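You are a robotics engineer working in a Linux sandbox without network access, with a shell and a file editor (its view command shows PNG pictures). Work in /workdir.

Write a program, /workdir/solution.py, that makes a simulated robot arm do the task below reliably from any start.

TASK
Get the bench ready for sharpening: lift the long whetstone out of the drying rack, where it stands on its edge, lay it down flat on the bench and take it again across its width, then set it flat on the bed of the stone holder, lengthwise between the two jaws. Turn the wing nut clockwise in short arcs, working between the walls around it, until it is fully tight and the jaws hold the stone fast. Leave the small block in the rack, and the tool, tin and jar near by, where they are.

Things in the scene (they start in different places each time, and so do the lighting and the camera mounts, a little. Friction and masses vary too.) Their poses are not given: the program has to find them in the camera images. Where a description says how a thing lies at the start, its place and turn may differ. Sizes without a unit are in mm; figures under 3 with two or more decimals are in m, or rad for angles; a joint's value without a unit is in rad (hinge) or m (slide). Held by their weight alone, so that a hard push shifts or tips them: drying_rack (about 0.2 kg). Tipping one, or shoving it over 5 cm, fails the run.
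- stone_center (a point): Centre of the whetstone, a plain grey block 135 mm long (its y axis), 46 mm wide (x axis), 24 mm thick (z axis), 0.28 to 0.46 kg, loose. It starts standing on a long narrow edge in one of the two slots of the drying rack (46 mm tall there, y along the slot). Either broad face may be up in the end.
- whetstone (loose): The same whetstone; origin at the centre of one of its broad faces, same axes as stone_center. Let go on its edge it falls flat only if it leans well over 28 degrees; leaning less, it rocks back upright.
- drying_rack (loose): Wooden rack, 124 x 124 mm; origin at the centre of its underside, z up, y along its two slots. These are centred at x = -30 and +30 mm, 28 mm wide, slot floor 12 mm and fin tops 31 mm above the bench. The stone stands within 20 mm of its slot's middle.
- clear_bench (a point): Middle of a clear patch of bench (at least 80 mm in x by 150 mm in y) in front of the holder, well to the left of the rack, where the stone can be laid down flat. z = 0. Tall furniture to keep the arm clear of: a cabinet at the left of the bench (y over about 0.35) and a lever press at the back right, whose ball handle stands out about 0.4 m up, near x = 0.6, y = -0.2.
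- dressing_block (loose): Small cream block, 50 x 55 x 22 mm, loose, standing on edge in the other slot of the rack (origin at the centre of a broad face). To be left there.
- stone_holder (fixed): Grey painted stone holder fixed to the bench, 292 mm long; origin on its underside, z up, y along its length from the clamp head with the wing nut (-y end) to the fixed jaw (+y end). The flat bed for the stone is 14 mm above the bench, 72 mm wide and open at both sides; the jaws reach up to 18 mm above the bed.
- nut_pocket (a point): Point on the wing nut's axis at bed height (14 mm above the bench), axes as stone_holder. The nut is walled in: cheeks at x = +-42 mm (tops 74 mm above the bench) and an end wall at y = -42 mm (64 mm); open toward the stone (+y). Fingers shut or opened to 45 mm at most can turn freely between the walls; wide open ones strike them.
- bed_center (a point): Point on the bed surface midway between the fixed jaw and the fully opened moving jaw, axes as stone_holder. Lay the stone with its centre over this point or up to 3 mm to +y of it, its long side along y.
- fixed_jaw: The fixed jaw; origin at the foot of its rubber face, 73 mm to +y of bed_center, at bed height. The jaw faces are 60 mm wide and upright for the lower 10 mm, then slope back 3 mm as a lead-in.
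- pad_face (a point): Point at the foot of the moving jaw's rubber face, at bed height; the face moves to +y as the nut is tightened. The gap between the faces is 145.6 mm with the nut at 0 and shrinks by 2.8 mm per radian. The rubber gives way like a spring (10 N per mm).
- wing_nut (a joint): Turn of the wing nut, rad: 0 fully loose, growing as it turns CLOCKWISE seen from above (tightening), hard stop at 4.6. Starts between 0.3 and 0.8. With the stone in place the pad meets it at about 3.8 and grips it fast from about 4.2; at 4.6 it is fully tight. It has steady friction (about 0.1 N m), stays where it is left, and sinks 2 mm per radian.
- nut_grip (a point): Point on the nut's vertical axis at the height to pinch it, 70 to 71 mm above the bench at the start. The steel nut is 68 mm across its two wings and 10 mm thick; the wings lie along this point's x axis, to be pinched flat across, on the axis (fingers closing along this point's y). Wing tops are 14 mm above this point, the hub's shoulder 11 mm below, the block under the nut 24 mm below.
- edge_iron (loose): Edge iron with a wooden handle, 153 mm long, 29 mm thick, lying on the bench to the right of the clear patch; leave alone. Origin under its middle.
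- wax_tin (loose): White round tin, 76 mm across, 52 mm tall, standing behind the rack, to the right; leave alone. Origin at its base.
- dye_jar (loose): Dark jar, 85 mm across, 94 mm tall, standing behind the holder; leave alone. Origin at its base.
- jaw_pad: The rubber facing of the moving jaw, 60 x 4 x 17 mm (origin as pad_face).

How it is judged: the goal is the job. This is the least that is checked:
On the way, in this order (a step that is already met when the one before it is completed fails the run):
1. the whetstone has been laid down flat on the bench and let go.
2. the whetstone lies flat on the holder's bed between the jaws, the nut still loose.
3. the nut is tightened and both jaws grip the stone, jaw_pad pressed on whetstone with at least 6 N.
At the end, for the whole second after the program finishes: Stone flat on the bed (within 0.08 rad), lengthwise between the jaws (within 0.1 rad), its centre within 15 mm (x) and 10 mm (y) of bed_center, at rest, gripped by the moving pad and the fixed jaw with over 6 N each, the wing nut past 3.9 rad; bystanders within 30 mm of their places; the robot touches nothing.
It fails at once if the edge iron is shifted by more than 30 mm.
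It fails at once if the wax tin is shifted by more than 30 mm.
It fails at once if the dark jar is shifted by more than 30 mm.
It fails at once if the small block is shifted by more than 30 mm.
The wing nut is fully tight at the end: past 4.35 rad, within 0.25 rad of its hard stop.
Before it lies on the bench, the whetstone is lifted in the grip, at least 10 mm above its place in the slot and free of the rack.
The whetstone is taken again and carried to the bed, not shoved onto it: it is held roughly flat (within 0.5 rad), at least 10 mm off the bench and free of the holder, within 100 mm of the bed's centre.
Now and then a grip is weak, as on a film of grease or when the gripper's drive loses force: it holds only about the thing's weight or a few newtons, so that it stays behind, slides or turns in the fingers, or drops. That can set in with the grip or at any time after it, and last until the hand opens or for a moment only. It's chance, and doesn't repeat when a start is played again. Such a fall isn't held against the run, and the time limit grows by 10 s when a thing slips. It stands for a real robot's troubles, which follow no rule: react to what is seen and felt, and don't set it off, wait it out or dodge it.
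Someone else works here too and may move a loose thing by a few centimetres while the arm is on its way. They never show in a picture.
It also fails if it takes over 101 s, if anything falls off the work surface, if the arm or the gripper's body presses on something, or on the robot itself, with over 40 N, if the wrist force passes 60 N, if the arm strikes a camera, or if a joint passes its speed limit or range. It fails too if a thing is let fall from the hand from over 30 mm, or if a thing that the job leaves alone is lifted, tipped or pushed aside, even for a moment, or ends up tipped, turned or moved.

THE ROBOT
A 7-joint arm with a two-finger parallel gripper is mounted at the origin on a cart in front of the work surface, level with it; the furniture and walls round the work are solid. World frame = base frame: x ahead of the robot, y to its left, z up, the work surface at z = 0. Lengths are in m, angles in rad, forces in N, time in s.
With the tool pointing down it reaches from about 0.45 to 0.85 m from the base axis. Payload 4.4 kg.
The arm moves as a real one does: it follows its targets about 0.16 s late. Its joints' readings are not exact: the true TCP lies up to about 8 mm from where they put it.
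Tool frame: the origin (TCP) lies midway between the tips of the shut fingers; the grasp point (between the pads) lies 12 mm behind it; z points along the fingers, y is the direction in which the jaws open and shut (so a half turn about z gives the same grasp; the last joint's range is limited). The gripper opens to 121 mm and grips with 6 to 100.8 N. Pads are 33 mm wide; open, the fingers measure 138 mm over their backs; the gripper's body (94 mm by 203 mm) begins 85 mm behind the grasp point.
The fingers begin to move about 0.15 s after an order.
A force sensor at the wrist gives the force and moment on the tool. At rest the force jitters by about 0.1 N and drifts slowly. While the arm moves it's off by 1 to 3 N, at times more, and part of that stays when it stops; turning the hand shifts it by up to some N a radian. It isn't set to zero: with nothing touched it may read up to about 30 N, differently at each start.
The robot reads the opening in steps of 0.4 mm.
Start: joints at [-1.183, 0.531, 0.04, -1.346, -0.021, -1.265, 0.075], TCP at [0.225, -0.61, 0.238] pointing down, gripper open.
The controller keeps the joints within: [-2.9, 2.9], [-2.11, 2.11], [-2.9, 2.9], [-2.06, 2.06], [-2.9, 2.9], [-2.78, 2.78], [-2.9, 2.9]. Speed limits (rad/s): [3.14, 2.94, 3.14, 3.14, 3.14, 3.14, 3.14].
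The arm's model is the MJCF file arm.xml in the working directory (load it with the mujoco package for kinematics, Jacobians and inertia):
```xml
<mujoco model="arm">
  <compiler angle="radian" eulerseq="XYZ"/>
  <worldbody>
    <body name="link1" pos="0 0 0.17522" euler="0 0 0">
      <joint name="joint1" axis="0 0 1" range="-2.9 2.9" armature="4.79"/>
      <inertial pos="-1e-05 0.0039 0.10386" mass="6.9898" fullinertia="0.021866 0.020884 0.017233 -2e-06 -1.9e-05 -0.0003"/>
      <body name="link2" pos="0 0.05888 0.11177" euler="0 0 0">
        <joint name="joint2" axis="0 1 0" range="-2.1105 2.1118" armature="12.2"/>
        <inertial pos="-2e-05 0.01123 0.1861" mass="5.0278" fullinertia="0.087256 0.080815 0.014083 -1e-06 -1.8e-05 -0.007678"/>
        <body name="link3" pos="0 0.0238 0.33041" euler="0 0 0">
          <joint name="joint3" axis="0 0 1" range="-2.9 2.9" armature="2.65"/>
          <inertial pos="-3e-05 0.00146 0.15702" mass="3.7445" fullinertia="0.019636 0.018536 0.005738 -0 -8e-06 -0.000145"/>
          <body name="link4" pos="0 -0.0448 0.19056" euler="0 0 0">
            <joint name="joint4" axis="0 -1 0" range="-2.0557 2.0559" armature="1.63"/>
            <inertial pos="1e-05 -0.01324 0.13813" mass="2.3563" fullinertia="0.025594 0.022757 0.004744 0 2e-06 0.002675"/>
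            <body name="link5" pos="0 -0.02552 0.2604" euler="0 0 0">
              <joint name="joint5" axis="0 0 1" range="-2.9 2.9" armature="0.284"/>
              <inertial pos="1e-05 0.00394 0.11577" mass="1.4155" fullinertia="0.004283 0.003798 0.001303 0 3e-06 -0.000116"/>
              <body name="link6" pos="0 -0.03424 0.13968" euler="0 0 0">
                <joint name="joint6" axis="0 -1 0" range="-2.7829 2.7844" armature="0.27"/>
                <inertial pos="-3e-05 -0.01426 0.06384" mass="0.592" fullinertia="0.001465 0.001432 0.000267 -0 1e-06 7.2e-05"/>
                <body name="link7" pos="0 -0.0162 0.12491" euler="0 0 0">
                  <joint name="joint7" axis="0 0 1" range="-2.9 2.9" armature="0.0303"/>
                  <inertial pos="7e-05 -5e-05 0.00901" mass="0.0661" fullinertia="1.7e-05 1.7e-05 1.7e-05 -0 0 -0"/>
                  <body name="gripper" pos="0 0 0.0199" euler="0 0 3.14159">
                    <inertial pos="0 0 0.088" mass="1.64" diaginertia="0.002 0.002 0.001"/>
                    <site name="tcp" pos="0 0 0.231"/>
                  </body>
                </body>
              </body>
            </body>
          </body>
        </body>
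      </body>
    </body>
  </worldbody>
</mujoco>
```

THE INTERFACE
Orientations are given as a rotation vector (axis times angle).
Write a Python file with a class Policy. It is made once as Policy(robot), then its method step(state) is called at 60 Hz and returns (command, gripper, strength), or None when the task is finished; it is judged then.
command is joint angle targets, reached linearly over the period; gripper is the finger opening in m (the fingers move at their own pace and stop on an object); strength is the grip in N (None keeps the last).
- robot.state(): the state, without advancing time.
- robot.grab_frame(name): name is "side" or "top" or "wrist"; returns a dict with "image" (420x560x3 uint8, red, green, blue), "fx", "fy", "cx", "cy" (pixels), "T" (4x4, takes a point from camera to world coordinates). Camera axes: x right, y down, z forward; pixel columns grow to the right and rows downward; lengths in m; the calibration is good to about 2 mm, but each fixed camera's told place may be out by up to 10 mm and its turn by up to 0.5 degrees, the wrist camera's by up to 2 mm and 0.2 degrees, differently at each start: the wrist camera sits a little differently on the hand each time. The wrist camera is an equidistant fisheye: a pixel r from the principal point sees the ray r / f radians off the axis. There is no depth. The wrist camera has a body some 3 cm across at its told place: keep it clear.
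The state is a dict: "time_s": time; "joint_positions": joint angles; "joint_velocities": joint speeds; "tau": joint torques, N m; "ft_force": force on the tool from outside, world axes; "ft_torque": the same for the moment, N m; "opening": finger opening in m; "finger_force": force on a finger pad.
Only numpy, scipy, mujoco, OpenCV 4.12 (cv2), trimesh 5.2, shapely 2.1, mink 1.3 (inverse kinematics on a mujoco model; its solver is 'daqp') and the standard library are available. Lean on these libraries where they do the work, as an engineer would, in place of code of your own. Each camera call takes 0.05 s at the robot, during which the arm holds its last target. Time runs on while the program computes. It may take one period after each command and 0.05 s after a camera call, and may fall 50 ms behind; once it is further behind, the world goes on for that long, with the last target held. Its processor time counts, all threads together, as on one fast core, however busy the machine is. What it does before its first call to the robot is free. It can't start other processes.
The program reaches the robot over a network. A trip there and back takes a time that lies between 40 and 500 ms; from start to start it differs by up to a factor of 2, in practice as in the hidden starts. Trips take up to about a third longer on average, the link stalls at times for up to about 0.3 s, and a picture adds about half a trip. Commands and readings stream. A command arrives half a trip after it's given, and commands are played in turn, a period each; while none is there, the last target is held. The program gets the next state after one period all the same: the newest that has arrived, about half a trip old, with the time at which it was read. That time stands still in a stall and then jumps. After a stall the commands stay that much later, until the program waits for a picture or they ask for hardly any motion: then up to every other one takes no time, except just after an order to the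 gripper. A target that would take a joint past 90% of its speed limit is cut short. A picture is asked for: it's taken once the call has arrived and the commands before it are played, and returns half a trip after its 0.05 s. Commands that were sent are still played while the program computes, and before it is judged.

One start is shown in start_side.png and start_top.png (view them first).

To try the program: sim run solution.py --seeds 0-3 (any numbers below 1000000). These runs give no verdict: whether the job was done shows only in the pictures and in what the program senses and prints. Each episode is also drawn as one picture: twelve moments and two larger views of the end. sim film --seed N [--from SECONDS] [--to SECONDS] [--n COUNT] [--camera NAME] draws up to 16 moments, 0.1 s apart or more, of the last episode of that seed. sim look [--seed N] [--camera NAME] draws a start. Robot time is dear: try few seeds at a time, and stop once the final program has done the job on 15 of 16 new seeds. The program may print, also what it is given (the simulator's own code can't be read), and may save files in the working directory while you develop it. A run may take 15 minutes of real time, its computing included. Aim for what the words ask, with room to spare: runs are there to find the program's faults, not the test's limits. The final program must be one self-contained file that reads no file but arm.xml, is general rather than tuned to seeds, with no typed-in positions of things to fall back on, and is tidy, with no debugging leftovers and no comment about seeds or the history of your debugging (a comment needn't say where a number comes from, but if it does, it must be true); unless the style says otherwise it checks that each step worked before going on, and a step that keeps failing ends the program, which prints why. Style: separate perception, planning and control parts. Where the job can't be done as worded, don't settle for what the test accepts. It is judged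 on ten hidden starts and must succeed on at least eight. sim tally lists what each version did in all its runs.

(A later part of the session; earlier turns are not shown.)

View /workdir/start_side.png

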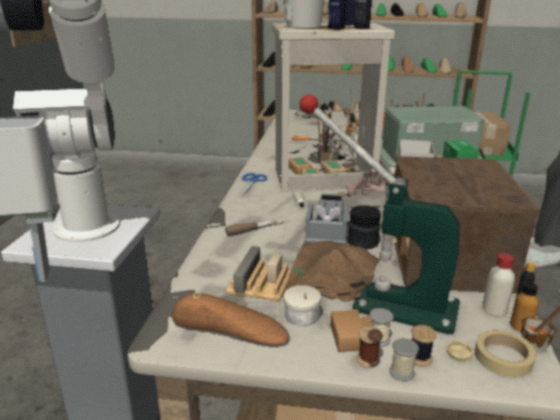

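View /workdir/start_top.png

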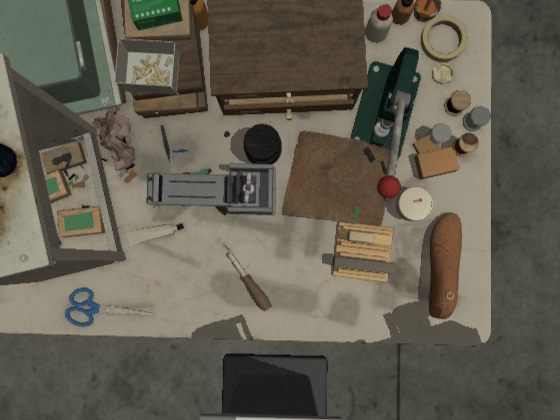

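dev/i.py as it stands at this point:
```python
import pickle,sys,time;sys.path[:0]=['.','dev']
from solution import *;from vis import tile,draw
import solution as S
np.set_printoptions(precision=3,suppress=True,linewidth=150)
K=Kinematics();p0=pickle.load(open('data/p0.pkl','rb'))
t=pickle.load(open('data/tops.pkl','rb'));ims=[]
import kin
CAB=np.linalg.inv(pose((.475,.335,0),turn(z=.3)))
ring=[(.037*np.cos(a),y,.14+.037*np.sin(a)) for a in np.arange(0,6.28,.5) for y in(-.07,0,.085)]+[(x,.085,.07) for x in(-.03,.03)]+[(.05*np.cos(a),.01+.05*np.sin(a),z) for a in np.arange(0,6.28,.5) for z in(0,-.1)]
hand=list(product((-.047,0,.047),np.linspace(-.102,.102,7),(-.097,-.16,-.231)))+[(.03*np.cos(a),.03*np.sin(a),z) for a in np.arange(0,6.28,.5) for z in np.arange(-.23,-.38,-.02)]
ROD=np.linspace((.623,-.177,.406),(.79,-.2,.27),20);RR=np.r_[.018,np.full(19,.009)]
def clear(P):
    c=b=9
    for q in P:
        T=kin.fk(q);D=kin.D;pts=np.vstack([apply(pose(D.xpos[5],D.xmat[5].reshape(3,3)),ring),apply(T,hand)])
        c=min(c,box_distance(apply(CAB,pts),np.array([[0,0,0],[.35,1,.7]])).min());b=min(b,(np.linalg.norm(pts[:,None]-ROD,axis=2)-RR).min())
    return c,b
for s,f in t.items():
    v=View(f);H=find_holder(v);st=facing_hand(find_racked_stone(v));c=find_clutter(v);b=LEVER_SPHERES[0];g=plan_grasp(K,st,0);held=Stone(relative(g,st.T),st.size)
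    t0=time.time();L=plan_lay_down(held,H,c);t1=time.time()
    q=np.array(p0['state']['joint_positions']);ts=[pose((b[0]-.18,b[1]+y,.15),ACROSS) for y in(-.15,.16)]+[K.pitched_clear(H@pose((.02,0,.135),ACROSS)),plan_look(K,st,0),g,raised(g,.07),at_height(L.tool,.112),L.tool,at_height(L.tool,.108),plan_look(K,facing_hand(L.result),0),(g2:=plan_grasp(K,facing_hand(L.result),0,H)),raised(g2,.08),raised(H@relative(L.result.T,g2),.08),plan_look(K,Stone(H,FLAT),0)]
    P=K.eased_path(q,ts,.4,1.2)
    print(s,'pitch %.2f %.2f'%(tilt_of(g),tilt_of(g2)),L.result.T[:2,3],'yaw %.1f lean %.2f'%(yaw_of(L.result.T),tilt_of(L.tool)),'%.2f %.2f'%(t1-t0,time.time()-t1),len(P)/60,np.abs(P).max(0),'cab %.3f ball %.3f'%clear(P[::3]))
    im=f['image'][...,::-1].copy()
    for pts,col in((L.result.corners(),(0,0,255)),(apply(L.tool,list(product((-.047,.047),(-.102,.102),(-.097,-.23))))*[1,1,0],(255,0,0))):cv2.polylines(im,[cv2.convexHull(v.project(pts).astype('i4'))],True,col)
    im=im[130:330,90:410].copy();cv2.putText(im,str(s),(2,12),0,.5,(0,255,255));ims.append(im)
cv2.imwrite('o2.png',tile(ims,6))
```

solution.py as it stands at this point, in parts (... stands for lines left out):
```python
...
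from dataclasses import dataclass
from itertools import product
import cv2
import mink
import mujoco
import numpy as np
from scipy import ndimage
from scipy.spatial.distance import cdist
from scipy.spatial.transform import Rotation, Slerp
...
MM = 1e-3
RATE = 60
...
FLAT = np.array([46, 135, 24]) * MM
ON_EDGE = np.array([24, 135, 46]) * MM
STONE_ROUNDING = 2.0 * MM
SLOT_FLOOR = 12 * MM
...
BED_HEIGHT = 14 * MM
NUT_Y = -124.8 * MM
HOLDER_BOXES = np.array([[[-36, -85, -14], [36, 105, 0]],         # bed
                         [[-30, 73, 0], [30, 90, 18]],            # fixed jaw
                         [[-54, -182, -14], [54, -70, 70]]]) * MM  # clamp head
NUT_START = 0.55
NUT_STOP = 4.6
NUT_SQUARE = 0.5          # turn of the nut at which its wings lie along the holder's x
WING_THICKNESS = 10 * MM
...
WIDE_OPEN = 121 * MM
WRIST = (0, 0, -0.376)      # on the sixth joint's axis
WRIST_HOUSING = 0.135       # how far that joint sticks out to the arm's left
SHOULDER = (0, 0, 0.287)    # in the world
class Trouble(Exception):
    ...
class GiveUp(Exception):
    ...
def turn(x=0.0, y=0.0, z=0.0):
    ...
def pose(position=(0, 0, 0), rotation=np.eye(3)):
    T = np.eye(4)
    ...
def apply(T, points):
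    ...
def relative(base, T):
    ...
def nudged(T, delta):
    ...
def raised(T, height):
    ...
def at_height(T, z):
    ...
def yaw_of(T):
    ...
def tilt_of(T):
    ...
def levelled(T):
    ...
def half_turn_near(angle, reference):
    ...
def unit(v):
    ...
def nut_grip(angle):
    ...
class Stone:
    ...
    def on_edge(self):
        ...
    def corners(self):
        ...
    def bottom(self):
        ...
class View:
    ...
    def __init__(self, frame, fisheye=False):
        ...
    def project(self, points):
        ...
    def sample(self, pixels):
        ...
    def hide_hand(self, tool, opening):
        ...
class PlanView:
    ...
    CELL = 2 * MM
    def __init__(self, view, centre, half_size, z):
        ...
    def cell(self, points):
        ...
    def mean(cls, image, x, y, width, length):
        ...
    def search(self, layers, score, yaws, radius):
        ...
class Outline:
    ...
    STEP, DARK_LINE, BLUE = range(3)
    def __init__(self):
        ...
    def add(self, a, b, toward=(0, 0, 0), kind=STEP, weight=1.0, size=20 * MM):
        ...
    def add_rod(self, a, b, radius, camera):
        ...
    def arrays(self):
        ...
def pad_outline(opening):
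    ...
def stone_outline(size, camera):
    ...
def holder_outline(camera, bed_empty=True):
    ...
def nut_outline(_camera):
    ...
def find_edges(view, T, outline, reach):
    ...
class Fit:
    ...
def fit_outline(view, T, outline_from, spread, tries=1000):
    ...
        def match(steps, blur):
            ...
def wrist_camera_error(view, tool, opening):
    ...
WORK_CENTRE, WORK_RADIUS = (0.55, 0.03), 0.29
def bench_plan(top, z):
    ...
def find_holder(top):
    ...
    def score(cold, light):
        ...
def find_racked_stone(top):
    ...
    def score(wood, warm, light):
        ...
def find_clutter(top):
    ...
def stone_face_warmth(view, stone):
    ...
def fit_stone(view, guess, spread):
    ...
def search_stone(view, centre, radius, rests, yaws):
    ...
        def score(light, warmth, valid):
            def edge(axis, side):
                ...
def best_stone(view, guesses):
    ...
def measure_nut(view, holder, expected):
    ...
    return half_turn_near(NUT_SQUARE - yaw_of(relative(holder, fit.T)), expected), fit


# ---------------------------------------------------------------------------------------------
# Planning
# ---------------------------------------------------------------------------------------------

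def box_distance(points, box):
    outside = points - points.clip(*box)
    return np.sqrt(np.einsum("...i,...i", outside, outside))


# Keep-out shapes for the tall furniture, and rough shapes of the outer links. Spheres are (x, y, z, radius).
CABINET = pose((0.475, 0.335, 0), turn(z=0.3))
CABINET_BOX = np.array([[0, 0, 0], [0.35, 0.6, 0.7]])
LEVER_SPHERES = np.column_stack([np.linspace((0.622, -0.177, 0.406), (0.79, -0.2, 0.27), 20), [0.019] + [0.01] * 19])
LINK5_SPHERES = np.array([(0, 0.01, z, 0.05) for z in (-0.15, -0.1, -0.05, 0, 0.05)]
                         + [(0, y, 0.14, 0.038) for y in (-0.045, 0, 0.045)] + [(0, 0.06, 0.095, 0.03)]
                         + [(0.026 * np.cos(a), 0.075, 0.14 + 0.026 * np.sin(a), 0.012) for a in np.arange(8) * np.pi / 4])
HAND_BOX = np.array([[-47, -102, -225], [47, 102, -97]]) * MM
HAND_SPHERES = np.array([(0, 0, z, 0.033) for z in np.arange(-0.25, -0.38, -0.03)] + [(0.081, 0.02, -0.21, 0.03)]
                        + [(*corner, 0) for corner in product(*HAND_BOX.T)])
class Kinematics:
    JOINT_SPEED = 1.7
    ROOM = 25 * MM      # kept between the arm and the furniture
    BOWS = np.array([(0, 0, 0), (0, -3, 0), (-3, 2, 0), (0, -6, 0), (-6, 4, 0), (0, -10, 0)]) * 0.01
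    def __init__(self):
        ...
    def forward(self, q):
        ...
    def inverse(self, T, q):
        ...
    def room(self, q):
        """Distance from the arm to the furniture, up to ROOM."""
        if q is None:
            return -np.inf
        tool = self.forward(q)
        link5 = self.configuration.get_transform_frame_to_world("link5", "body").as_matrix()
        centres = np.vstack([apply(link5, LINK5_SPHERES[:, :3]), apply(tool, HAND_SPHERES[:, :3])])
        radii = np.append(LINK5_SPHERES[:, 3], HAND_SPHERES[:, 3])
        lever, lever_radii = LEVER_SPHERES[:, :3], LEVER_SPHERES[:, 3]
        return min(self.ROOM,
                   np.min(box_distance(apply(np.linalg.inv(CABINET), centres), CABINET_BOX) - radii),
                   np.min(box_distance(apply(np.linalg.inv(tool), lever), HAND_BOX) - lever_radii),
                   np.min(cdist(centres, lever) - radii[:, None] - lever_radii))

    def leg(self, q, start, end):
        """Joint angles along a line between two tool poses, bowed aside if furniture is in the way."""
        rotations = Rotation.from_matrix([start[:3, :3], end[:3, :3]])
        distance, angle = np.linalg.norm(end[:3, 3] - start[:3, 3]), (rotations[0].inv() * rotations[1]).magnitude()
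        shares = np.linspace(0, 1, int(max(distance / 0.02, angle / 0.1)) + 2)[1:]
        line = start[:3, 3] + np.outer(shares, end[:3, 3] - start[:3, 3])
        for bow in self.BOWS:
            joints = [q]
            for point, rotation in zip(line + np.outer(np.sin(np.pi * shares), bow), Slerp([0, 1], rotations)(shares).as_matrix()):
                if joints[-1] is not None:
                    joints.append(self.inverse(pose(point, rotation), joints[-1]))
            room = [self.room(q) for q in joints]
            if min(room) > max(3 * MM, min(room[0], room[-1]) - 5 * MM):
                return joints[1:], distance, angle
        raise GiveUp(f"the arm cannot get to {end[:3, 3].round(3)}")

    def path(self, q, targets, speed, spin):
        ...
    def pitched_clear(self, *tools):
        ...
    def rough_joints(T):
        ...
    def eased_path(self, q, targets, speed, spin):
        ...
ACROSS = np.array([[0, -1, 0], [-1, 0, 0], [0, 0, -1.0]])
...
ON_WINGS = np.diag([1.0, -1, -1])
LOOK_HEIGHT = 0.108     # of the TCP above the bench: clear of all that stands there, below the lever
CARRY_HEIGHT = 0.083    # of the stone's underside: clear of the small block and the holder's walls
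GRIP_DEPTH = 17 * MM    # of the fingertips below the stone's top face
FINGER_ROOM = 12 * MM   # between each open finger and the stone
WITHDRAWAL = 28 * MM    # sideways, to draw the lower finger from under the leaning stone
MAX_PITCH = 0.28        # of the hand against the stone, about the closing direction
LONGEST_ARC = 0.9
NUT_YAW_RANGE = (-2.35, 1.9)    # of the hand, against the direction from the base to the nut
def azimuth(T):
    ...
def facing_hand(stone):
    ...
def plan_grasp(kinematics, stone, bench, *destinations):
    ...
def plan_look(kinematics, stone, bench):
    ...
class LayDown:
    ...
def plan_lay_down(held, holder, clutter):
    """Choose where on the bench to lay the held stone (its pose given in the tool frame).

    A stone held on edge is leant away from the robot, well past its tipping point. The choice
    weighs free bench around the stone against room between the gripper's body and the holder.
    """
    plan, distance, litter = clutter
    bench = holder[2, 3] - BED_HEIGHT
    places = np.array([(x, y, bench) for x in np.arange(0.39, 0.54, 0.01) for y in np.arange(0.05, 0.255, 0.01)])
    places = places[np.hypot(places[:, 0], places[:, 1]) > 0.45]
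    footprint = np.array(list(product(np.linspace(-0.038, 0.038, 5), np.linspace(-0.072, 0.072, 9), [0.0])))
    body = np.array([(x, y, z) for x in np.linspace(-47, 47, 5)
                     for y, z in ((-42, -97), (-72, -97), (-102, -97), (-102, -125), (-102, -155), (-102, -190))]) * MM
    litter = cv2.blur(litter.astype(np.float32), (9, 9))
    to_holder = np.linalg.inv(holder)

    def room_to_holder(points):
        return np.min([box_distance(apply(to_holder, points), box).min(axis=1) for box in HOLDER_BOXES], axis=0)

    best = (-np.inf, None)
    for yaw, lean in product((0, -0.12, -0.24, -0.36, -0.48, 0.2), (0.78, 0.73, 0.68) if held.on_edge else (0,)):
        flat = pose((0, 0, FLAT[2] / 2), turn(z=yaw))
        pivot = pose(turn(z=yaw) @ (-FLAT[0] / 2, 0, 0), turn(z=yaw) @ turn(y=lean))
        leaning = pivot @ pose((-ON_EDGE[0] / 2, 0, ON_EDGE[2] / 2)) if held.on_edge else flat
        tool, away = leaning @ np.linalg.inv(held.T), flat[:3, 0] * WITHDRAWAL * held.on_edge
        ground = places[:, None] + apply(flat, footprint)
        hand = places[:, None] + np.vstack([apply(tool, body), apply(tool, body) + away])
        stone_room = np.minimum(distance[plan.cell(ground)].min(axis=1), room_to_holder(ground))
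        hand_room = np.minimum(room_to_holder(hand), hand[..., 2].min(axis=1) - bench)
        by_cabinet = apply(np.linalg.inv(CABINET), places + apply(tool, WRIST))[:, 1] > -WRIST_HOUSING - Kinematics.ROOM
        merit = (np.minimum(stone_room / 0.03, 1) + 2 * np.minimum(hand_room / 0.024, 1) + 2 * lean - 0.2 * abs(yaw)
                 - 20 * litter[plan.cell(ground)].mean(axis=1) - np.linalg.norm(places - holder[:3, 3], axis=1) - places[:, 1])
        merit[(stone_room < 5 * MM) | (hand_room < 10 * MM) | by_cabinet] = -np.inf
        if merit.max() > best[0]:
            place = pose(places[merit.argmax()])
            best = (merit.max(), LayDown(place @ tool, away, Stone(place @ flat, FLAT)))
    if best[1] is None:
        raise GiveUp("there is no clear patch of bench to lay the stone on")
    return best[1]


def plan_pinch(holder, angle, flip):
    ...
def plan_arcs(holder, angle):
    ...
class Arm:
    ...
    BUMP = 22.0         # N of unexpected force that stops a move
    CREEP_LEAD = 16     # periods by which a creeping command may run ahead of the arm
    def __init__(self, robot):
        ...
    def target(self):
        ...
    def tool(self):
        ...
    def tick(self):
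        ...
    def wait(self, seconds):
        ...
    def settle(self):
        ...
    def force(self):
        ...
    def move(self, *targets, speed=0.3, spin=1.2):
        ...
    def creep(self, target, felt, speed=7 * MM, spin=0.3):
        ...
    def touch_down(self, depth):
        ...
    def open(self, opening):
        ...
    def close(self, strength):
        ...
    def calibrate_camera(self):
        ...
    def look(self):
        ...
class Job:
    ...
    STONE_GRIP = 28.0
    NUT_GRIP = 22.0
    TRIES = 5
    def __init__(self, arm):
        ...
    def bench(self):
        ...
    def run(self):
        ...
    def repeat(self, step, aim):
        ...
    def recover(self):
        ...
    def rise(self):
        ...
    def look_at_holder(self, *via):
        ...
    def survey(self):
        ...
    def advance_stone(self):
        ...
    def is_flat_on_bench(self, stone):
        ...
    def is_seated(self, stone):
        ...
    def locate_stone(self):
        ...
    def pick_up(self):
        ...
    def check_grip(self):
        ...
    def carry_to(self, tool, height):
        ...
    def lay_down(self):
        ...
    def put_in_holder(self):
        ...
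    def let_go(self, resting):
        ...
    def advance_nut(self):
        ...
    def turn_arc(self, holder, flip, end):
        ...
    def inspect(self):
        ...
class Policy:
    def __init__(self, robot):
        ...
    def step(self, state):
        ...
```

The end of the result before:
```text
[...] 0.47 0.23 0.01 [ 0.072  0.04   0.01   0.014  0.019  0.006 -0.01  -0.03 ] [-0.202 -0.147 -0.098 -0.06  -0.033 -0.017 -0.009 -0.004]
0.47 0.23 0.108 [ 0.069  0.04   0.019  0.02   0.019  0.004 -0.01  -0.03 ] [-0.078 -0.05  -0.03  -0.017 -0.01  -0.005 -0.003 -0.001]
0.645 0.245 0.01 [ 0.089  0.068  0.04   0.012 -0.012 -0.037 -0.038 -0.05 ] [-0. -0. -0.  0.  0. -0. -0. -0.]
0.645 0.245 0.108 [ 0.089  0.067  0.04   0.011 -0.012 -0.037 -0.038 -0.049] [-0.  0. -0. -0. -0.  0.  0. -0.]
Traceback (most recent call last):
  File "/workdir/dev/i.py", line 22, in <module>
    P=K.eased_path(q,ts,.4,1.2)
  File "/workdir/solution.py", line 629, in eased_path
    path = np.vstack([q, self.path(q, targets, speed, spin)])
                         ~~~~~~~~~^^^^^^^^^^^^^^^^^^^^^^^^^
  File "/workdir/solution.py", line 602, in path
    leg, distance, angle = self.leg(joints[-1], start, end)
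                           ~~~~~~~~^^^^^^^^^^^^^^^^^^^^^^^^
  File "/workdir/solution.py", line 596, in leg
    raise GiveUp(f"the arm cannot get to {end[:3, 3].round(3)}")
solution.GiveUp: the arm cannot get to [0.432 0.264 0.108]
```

```bash
cd /workdir; python - <<'E'
s=open('solution.py').read()
a=s.index("        for bow in self.BOWS:");b=s.index("    def path(")
s=s[:a]+'''        best, most_room = None, 5 * MM
        for bow in self.BOWS:
            joints = [q]
            for point, rotation in zip(line + np.outer(np.sin(np.pi * shares), bow), Slerp([0, 1], rotations)(shares).as_matrix()):
                if joints[-1] is not None:
                    joints.append(self.inverse(pose(point, rotation), joints[-1]))
            room = [self.room(q) for q in joints[1:]]
            if min(room) > most_room:
                best, most_room = joints[1:], min(room) + 2 * MM
            if best and most_room > min(room[0], room[-1]) - 3 * MM:
                break
        if not best:
            raise GiveUp(f"the arm cannot get to {end[:3, 3].round(3)}")
        return best, distance, angle

'''+s[b:]
open('solution.py','w').write(s)
E
python dev/i.py
```

```text
1 pitch 0.00 0.04 [0.42 0.25] yaw -0.1 lean 0.78 0.09 0.19 6.983333333333333 [1.183 0.933 0.255 1.998 0.335 1.609 2.244] cab 0.001 ball 0.064
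2 pitch 0.00 0.00 [0.41 0.19] yaw 0.0 lean 0.78 0.09 0.15 6.983333333333333 [1.183 0.911 0.407 2.003 0.415 1.606 2.169] cab 0.027 ball 0.030
3 pitch 0.20 0.00 [0.4  0.22] yaw -0.4 lean 0.75 0.09 0.23 7.416666666666667 [1.183 0.882 0.365 2.001 0.369 1.565 2.402] cab 0.017 ball 0.023
4 pitch 0.00 0.00 [0.43 0.21] yaw 0.0 lean 0.78 0.09 0.15 7.1 [1.183 0.945 0.2   1.985 0.243 1.647 2.232] cab 0.004 ball 0.044
5 pitch 0.00 0.00 [0.44 0.22] yaw 0.0 lean 0.78 0.09 0.16 6.8 [1.183 0.963 0.165 1.982 0.249 1.666 2.117] cab 0.000 ball 0.064
6 pitch 0.00 0.00 [0.42 0.25] yaw -0.1 lean 0.78 0.09 0.19 7.083333333333333 [1.183 0.933 0.143 1.981 0.335 1.616 2.262] cab 0.010 ball 0.064
7 pitch 0.00 0.00 [0.41 0.19] yaw 0.0 lean 0.78 0.09 0.14 7.25 [1.183 0.911 0.407 2.003 0.415 1.604 2.161] cab 0.030 ball 0.042
8 pitch 0.00 0.00 [0.42 0.25] yaw -0.1 lean 0.78 0.09 0.19 7.083333333333333 [1.183 0.933 0.143 1.981 0.335 1.616 2.262] cab 0.005 ball 0.044
9 pitch 0.00 0.00 [0.45 0.25] yaw -0.1 lean 0.68 0.09 0.14 6.4 [1.183 0.899 0.217 1.992 0.303 1.556 2.234] cab 0.006 ball 0.064
10 pitch 0.00 0.00 [0.41 0.2 ] yaw 0.0 lean 0.78 0.09 0.13 7.283333333333333 [1.183 0.914 0.502 2.016 0.423 1.606 2.128] cab 0.021 ball 0.064
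11 pitch 0.00 0.00 [0.42 0.25] yaw -0.4 lean 0.73 0.09 0.15 7.0 [1.183 0.857 0.311 2.004 0.429 1.478 2.496] cab 0.012 ball 0.052
12 pitch 0.00 0.24 [0.47 0.25] yaw -0.1 lean 0.68 0.09 0.18 7.45 [1.183 0.927 0.257 1.998 0.574 1.59  2.218] cab 0.027 ball 0.062
13 pitch 0.00 0.00 [0.42 0.21] yaw 0.0 lean 0.78 0.10 0.15 7.45 [1.183 0.932 0.48  2.015 0.407 1.627 2.097] cab 0.010 ball 0.055
14 pitch 0.00 0.20 [0.49 0.24] yaw 0.0 lean 0.68 0.09 0.16 6.7 [1.183 0.968 0.133 1.981 0.38  1.654 1.891] cab 0.021 ball 0.064
15 pitch 0.00 0.00 [0.39 0.23] yaw -0.1 lean 0.78 0.09 0.14 7.3 [1.183 0.887 0.499 2.015 0.426 1.552 2.198] cab 0.010 ball 0.056
16 pitch 0.00 0.00 [0.42 0.17] yaw 0.0 lean 0.78 0.09 0.12 6.9 [1.183 0.917 0.396 2.003 0.403 1.611 2.006] cab 0.028 ball 0.057
17 pitch 0.00 0.00 [0.44 0.21] yaw 0.0 lean 0.78 0.10 0.15 7.25 [1.183 0.959 0.619 2.016 0.534 1.662 2.066] cab 0.008 ball 0.064
18 pitch 0.00 0.00 [0.41 0.21] yaw 0.0 lean 0.78 0.13 0.17 7.2 [1.183 0.919 0.413 2.011 0.34  1.608 2.247] cab 0.017 ball 0.064
19 pitch 0.00 0.00 [0.4  0.21] yaw 0.0 lean 0.78 0.09 0.13 6.966666666666667 [1.183 0.906 0.408 2.008 0.416 1.589 2.262] cab 0.001 ball 0.064
20 pitch 0.00 0.00 [0.42 0.2 ] yaw 0.0 lean 0.78 0.10 0.14 6.8 [1.183 0.927 0.294 1.996 0.29  1.629 2.021] cab 0.020 ball 0.042
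21 pitch 0.00 0.00 [0.41 0.21] yaw 0.0 lean 0.78 0.09 0.15 7.133333333333334 [1.183 0.918 0.33  1.998 0.329 1.613 2.222] cab 0.012 ball 0.031
22 pitch 0.00 0.08 [0.39 0.25] yaw -0.4 lean 0.68 0.09 0.18 8.033333333333333 [1.183 0.787 0.522 2.    0.664 1.384 2.456] cab 0.014 ball 0.053
23 pitch 0.00 0.00 [0.41 0.2 ] yaw 0.0 lean 0.78 0.09 0.15 7.25 [1.183 0.915 0.368 2.001 0.372 1.606 2.222] cab 0.023 ball 0.046
24 pitch 0.00 0.00 [0.4  0.22] yaw 0.0 lean 0.78 0.11 0.16 6.9 [1.183 0.91  0.365 2.001 0.369 1.595 2.057] cab 0.012 ball 0.054
25 pitch 0.00 0.00 [0.4  0.21] yaw 0.0 lean 0.78 0.14 0.13 7.016666666666667 [1.183 0.906 0.408 2.004 0.416 1.596 2.048] cab 0.000 ball 0.052
26 pitch 0.00 0.00 [0.4  0.21] yaw 0.0 lean 0.78 0.09 0.12 6.8 [1.183 0.905 0.408 2.004 0.417 1.591 2.037] cab 0.000 ball 0.064
27 pitch 0.00 0.00 [0.42 0.21] yaw 0.0 lean 0.78 0.09 0.15 6.966666666666667 [1.183 0.932 0.359 2.007 0.293 1.624 2.144] cab 0.014 ball 0.064
28 pitch 0.00 0.00 [0.43 0.23] yaw 0.0 lean 0.78 0.09 0.19 7.2 [1.183 0.954 0.149 1.981 0.261 1.659 2.28 ] cab 0.012 ball 0.050
29 pitch 0.00 0.00 [0.42 0.25] yaw -0.1 lean 0.78 0.09 0.19 7.366666666666666 [1.183 0.933 0.143 1.981 0.335 1.617 2.262] cab 0.001 ball 0.036
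30 pitch 0.00 0.00 [0.42 0.17] yaw 0.2 lean 0.78 0.09 0.13 7.4 [1.183 0.929 0.396 2.003 0.403 1.636 2.08 ] cab 0.018 ball 0.037
31 pitch 0.00 0.00 [0.4  0.22] yaw 0.0 lean 0.78 0.09 0.14 6.983333333333333 [1.183 0.91  0.365 2.001 0.369 1.596 2.057] cab 0.010 ball 0.064
32 pitch 0.00 0.20 [0.49 0.24] yaw 0.0 lean 0.73 0.09 0.16 6.666666666666667 [1.183 1.008 0.133 1.981 0.381 1.721 2.108] cab 0.026 ball 0.064
33 pitch 0.00 0.00 [0.42 0.25] yaw -0.1 lean 0.78 0.10 0.19 7.183333333333334 [1.183 0.933 0.203 1.99  0.335 1.613 2.262] cab 0.010 ball 0.064
34 pitch 0.00 0.00 [0.43 0.16] yaw 0.0 lean 0.78 0.09 0.11 6.966666666666667 [1.183 0.927 0.346 1.999 0.347 1.625 1.956] cab 0.022 ball 0.064
35 pitch 0.00 0.00 [0.43 0.18] yaw 0.2 lean 0.78 0.09 0.13 7.3 [1.183 0.947 0.287 1.995 0.282 1.659 1.862] cab 0.010 ball 0.037
36 pitch 0.00 0.00 [0.4  0.22] yaw 0.0 lean 0.78 0.09 0.16 7.016666666666667 [1.183 0.91  0.365 2.001 0.368 1.598 2.104] cab 0.008 ball 0.064
37 pitch 0.00 0.00 [0.42 0.25] yaw -0.1 lean 0.78 0.09 0.17 7.066666666666666 [1.183 0.933 0.143 1.981 0.335 1.613 2.262] cab 0.007 ball 0.049
38 pitch 0.00 0.00 [0.41 0.24] yaw -0.1 lean 0.78 0.08 0.17 7.0 [1.183 0.916 0.221 1.988 0.33  1.592 2.233] cab 0.013 ball 0.064
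39 pitch 0.00 0.00 [0.39 0.23] yaw -0.4 lean 0.78 0.09 0.14 6.933333333333334 [1.183 0.85  0.398 2.003 0.435 1.478 2.415] cab 0.024 ball 0.062
40 pitch 0.00 0.00 [0.41 0.19] yaw 0.0 lean 0.78 0.09 0.13 7.183333333333334 [1.183 0.911 0.407 2.003 0.415 1.603 2.237] cab 0.026 ball 0.038
41 pitch 0.00 0.08 [0.39 0.25] yaw -0.5 lean 0.68 0.10 0.19 7.833333333333333 [1.183 0.766 0.542 2.012 0.681 1.345 2.572] cab 0.022 ball 0.064
42 pitch 0.00 0.00 [0.41 0.2 ] yaw 0.0 lean 0.78 0.09 0.13 7.266666666666667 [1.183 0.914 0.368 2.001 0.371 1.608 2.01 ] cab 0.017 ball 0.037
43 pitch 0.00 0.00 [0.4  0.21] yaw 0.0 lean 0.78 0.10 0.15 7.116666666666666 [1.183 0.905 0.408 2.004 0.417 1.597 2.037] cab 0.000 ball 0.025
44 pitch 0.00 0.00 [0.42 0.18] yaw 0.0 lean 0.73 0.09 0.13 7.166666666666667 [1.183 0.882 0.362 2.    0.364 1.562 1.974] cab 0.020 ball 0.042
45 pitch 0.00 0.00 [0.42 0.17] yaw -0.1 lean 0.78 0.09 0.11 7.133333333333334 [1.183 0.905 0.396 2.003 0.402 1.59  2.07 ] cab 0.021 ball 0.042
46 pitch 0.00 0.00 [0.41 0.19] yaw 0.0 lean 0.78 0.09 0.15 7.166666666666667 [1.183 0.911 0.407 2.003 0.415 1.604 1.988] cab 0.030 ball 0.037
47 pitch 0.00 0.00 [0.45 0.21] yaw 0.0 lean 0.78 0.10 0.17 7.166666666666667 [1.183 0.973 0.165 1.983 0.238 1.684 2.193] cab 0.014 ball 0.064
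48 pitch 0.00 0.00 [0.43 0.22] yaw 0.0 lean 0.78 0.10 0.16 6.9 [1.183 0.949 0.174 1.981 0.252 1.654 2.078] cab 0.000 ball 0.061
```

```bash
cd /workdir; python - <<'E'
s=open('solution.py').read()
s=s.replace('''CABINET = pose((0.475, 0.335, 0), turn(z=0.3))
CABINET_BOX = np.array([[0, 0, 0], [0.35, 0.6, 0.7]])
''','')
s=s.replace('''def box_distance(points, box):''','''def cabinet_distance(points):
    """How far the points are to the right of the cabinet, whose side runs back and to the left.

    The space between it and the robot is kept out of too, so that the arm never hooks round its corner.
    """
    return np.maximum(0.335 - points[..., 1], (0.335 - points[..., 1]) * np.cos(0.3) + (points[..., 0] - 0.475) * np.sin(0.3))


def box_distance(points, box):''')
s=s.replace("# Keep-out shapes for the tall furniture, and rough shapes of the outer links.","# Rough shapes of the press's lever and of the arm's outer links.")
s=s.replace("box_distance(apply(np.linalg.inv(CABINET), centres), CABINET_BOX)","cabinet_distance(centres)")
s=s.replace("apply(np.linalg.inv(CABINET), places + apply(tool, WRIST))[:, 1] > -WRIST_HOUSING - Kinematics.ROOM","cabinet_distance(places + apply(tool, WRIST)) < WRIST_HOUSING + Kinematics.ROOM")
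s=s.replace("min(room[0], room[-1]) - 3 * MM","min(self.room(q), room[-1]) - 3 * MM")
s=s.replace("np.arange(0.05, 0.255, 0.01)","np.arange(0.05, 0.245, 0.01)").replace("axis=1) - places[:, 1])","axis=1) - 4 * places[:, 1])")
s=s.replace("np.hypot(places[:, 0], places[:, 1]) > 0.45","np.hypot(places[:, 0], places[:, 1].clip(max=0.18)) > 0.435")
open('solution.py','w').write(s)
s=open('dev/i.py').read()
s=s.replace("P=K.eased_path(q,ts,.4,1.2)","P=K.eased_path(q,ts[:3],.45,1.2)\n    for T in ts[3:]:P=np.vstack([P,K.eased_path(P[-1],[T],.4,1.2)])")
open('dev/i.py','w').write(s)
E
python dev/i.py
```

```text
1 pitch 0.00 0.16 [0.49 0.23] yaw 0.0 lean 0.68 0.10 0.15 10.3 [1.183 0.99  0.312 2.    0.334 1.694 1.885] cab 0.026 ball 0.064
2 pitch 0.00 0.04 [0.4  0.18] yaw 0.0 lean 0.78 0.14 0.15 10.766666666666667 [1.183 0.926 0.627 2.011 0.768 1.623 2.169] cab 0.025 ball 0.027
3 pitch 0.20 0.08 [0.4 0.2] yaw -0.4 lean 0.75 0.10 0.27 11.266666666666667 [1.183 0.905 0.694 2.01  0.901 1.589 2.173] cab 0.023 ball 0.018
4 pitch 0.00 0.04 [0.41 0.17] yaw 0.2 lean 0.78 0.10 0.13 10.816666666666666 [1.183 0.947 0.548 2.005 0.676 1.66  2.232] cab 0.020 ball 0.043
5 pitch 0.00 0.08 [0.4 0.2] yaw 0.0 lean 0.78 0.10 0.15 10.683333333333334 [1.183 0.933 0.61  2.003 0.807 1.63  2.117] cab 0.035 ball 0.064
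6 pitch 0.00 0.20 [0.45 0.24] yaw -0.1 lean 0.68 0.10 0.16 10.65 [1.183 0.923 0.302 1.98  0.682 1.592 2.176] cab 0.022 ball 0.063
7 pitch 0.00 0.08 [0.41 0.19] yaw 0.0 lean 0.78 0.10 0.14 10.983333333333333 [1.183 0.941 0.559 1.999 0.752 1.644 2.161] cab 0.027 ball 0.041
8 pitch 0.00 0.20 [0.41 0.24] yaw -0.2 lean 0.78 0.10 0.20 11.083333333333334 [1.183 0.928 0.697 1.99  1.08  1.591 1.997] cab 0.027 ball 0.029
9 pitch 0.00 0.00 [0.41 0.16] yaw -0.5 lean 0.68 0.10 0.10 9.966666666666667 [1.183 0.805 0.558 2.013 0.632 1.412 2.416] cab 0.045 ball 0.064
10 pitch 0.00 0.08 [0.41 0.2 ] yaw 0.0 lean 0.78 0.10 0.16 10.983333333333333 [1.183 0.945 0.546 2.016 0.716 1.648 2.128] cab 0.035 ball 0.064
11 pitch 0.00 0.12 [0.41 0.21] yaw 0.0 lean 0.68 0.10 0.14 10.583333333333334 [1.183 0.873 0.545 2.004 0.797 1.541 2.156] cab 0.026 ball 0.052
12 pitch 0.00 0.16 [0.49 0.23] yaw 0.0 lean 0.73 0.09 0.16 10.966666666666667 [1.183 1.03  0.314 2.001 0.334 1.756 2.232] cab 0.026 ball 0.062
13 pitch 0.00 0.08 [0.4 0.2] yaw 0.0 lean 0.78 0.11 0.15 11.266666666666667 [1.183 0.933 0.61  2.015 0.807 1.63  2.097] cab 0.035 ball 0.055
14 pitch 0.00 0.20 [0.49 0.24] yaw 0.0 lean 0.68 0.10 0.16 10.35 [1.183 0.995 0.13  1.98  0.411 1.699 1.91 ] cab 0.021 ball 0.064
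15 pitch 0.00 0.12 [0.4  0.23] yaw -0.4 lean 0.78 0.10 0.19 11.116666666666667 [1.183 0.894 0.678 2.016 0.944 1.529 2.167] cab 0.032 ball 0.056
16 pitch 0.00 0.00 [0.41 0.16] yaw 0.0 lean 0.78 0.10 0.11 10.633333333333333 [1.183 0.932 0.558 2.013 0.632 1.634 2.006] cab 0.034 ball 0.057
17 pitch 0.00 0.08 [0.41 0.2 ] yaw 0.0 lean 0.78 0.09 0.15 11.05 [1.183 0.945 0.653 2.016 0.716 1.648 2.066] cab 0.034 ball 0.064
18 pitch 0.00 0.08 [0.4 0.2] yaw 0.0 lean 0.78 0.09 0.15 11.033333333333333 [1.183 0.933 0.61  2.011 0.807 1.63  2.247] cab 0.031 ball 0.064
19 pitch 0.00 0.12 [0.4  0.21] yaw 0.0 lean 0.78 0.09 0.14 10.783333333333333 [1.183 0.936 0.63  2.008 0.884 1.634 2.262] cab 0.032 ball 0.064
20 pitch 0.00 0.08 [0.4  0.19] yaw 0.0 lean 0.78 0.09 0.12 10.666666666666666 [1.183 0.929 0.646 2.006 0.843 1.626 2.   ] cab 0.026 ball 0.037
21 pitch 0.00 0.08 [0.4 0.2] yaw 0.0 lean 0.78 0.09 0.14 10.95 [1.183 0.933 0.61  2.003 0.807 1.63  2.222] cab 0.035 ball 0.030
22 pitch 0.00 0.16 [0.43 0.23] yaw 0.0 lean 0.78 0.09 0.17 11.383333333333333 [1.183 0.983 0.369 1.992 0.679 1.697 1.994] cab 0.022 ball 0.053
23 pitch 0.00 0.08 [0.41 0.2 ] yaw 0.0 lean 0.78 0.09 0.15 10.966666666666667 [1.183 0.945 0.525 1.996 0.716 1.648 2.222] cab 0.032 ball 0.046
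24 pitch 0.00 0.08 [0.4 0.2] yaw -0.4 lean 0.78 0.10 0.18 10.716666666666667 [1.183 0.888 0.694 2.01  0.901 1.53  2.121] cab 0.041 ball 0.054
25 pitch 0.00 0.08 [0.4 0.2] yaw 0.0 lean 0.78 0.10 0.15 10.766666666666667 [1.183 0.933 0.61  2.003 0.807 1.63  2.038] cab 0.035 ball 0.049
26 pitch 0.00 0.04 [0.4  0.19] yaw -0.4 lean 0.78 0.10 0.18 10.5 [1.183 0.886 0.632 2.013 0.775 1.53  2.146] cab 0.038 ball 0.064
27 pitch 0.00 0.12 [0.42 0.21] yaw 0.0 lean 0.78 0.10 0.15 10.683333333333334 [1.183 0.961 0.461 2.008 0.71  1.67  2.144] cab 0.020 ball 0.064
28 pitch 0.00 0.16 [0.43 0.23] yaw 0.0 lean 0.78 0.10 0.17 10.966666666666667 [1.183 0.983 0.369 1.98  0.679 1.697 2.28 ] cab 0.022 ball 0.047
29 pitch 0.00 0.20 [0.42 0.24] yaw -0.1 lean 0.78 0.09 0.16 11.216666666666667 [1.183 0.959 0.541 1.98  0.925 1.649 2.175] cab 0.020 ball 0.035
30 pitch 0.00 0.00 [0.42 0.17] yaw 0.2 lean 0.78 0.09 0.13 11.033333333333333 [1.183 0.959 0.442 2.004 0.496 1.678 2.08 ] cab 0.020 ball 0.037
31 pitch 0.00 0.08 [0.4 0.2] yaw -0.2 lean 0.78 0.09 0.18 10.8 [1.183 0.905 0.668 2.008 0.873 1.569 2.026] cab 0.034 ball 0.064
32 pitch 0.00 0.20 [0.49 0.24] yaw 0.0 lean 0.73 0.10 0.16 10.333333333333334 [1.183 1.035 0.13  1.98  0.411 1.761 2.148] cab 0.025 ball 0.064
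33 pitch 0.00 0.16 [0.46 0.23] yaw 0.0 lean 0.68 0.10 0.16 10.65 [1.183 0.947 0.245 1.994 0.465 1.637 2.187] cab 0.019 ball 0.064
34 pitch 0.00 0.00 [0.42 0.14] yaw 0.2 lean 0.78 0.10 0.12 10.683333333333334 [1.183 0.948 0.534 2.011 0.604 1.661 1.947] cab 0.029 ball 0.064
35 pitch 0.00 0.04 [0.43 0.18] yaw 0.2 lean 0.78 0.09 0.13 10.966666666666667 [1.183 0.977 0.354 1.989 0.459 1.702 1.87 ] cab 0.021 ball 0.036
36 pitch 0.00 0.16 [0.4  0.22] yaw 0.0 lean 0.78 0.09 0.15 10.866666666666667 [1.183 0.94  0.651 1.993 0.96  1.638 2.111] cab 0.016 ball 0.064
37 pitch 0.00 0.12 [0.4  0.22] yaw -0.4 lean 0.78 0.09 0.19 10.966666666666667 [1.183 0.892 0.719 2.006 0.985 1.529 2.066] cab 0.041 ball 0.049
38 pitch 0.00 0.16 [0.4  0.23] yaw -0.1 lean 0.78 0.09 0.19 10.933333333333334 [1.183 0.93  0.676 1.995 0.994 1.61  2.005] cab 0.035 ball 0.055
39 pitch 0.00 0.00 [0.53 0.14] yaw -0.2 lean 0.68 0.10 0.10 9.783333333333333 [1.183 0.994 0.128 1.979 0.252 1.693 2.15 ] cab 0.058 ball 0.058
40 pitch 0.00 0.04 [0.4  0.18] yaw 0.0 lean 0.78 0.09 0.12 10.966666666666667 [1.183 0.926 0.627 2.011 0.768 1.623 2.237] cab 0.025 ball 0.038
41 pitch 0.00 0.08 [0.45 0.05] yaw -0.5 lean 0.78 0.09 0.14 11.583333333333334 [1.183 0.926 0.59  2.012 0.789 1.61  2.192] cab 0.027 ball 0.064
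42 pitch 0.00 0.08 [0.4  0.19] yaw 0.0 lean 0.78 0.10 0.13 11.083333333333334 [1.183 0.929 0.646 2.006 0.843 1.626 1.908] cab 0.026 ball 0.037
43 pitch 0.00 0.04 [0.4  0.19] yaw -0.4 lean 0.78 0.10 0.21 10.816666666666666 [1.183 0.886 0.632 2.013 0.775 1.53  2.14 ] cab 0.038 ball 0.020
44 pitch 0.00 0.00 [0.41 0.15] yaw 0.2 lean 0.78 0.09 0.12 10.95 [1.183 0.939 0.591 2.016 0.67  1.649 1.851] cab 0.017 ball 0.041
45 pitch 0.00 0.00 [0.42 0.13] yaw 0.2 lean 0.78 0.09 0.11 10.8 [1.183 0.944 0.562 2.014 0.637 1.656 1.859] cab 0.039 ball 0.042
46 pitch 0.00 0.08 [0.41 0.19] yaw 0.0 lean 0.78 0.09 0.13 10.9 [1.183 0.941 0.559 1.999 0.752 1.644 1.988] cab 0.027 ball 0.035
47 pitch 0.00 0.08 [0.4  0.19] yaw 0.0 lean 0.78 0.09 0.13 11.1 [1.183 0.929 0.646 2.006 0.843 1.626 2.193] cab 0.026 ball 0.064
48 pitch 0.00 0.16 [0.43 0.22] yaw 0.0 lean 0.78 0.09 0.15 10.633333333333333 [1.183 0.979 0.399 1.98  0.709 1.692 1.984] cab 0.024 ball 0.055
```

View /workdir/o2.png

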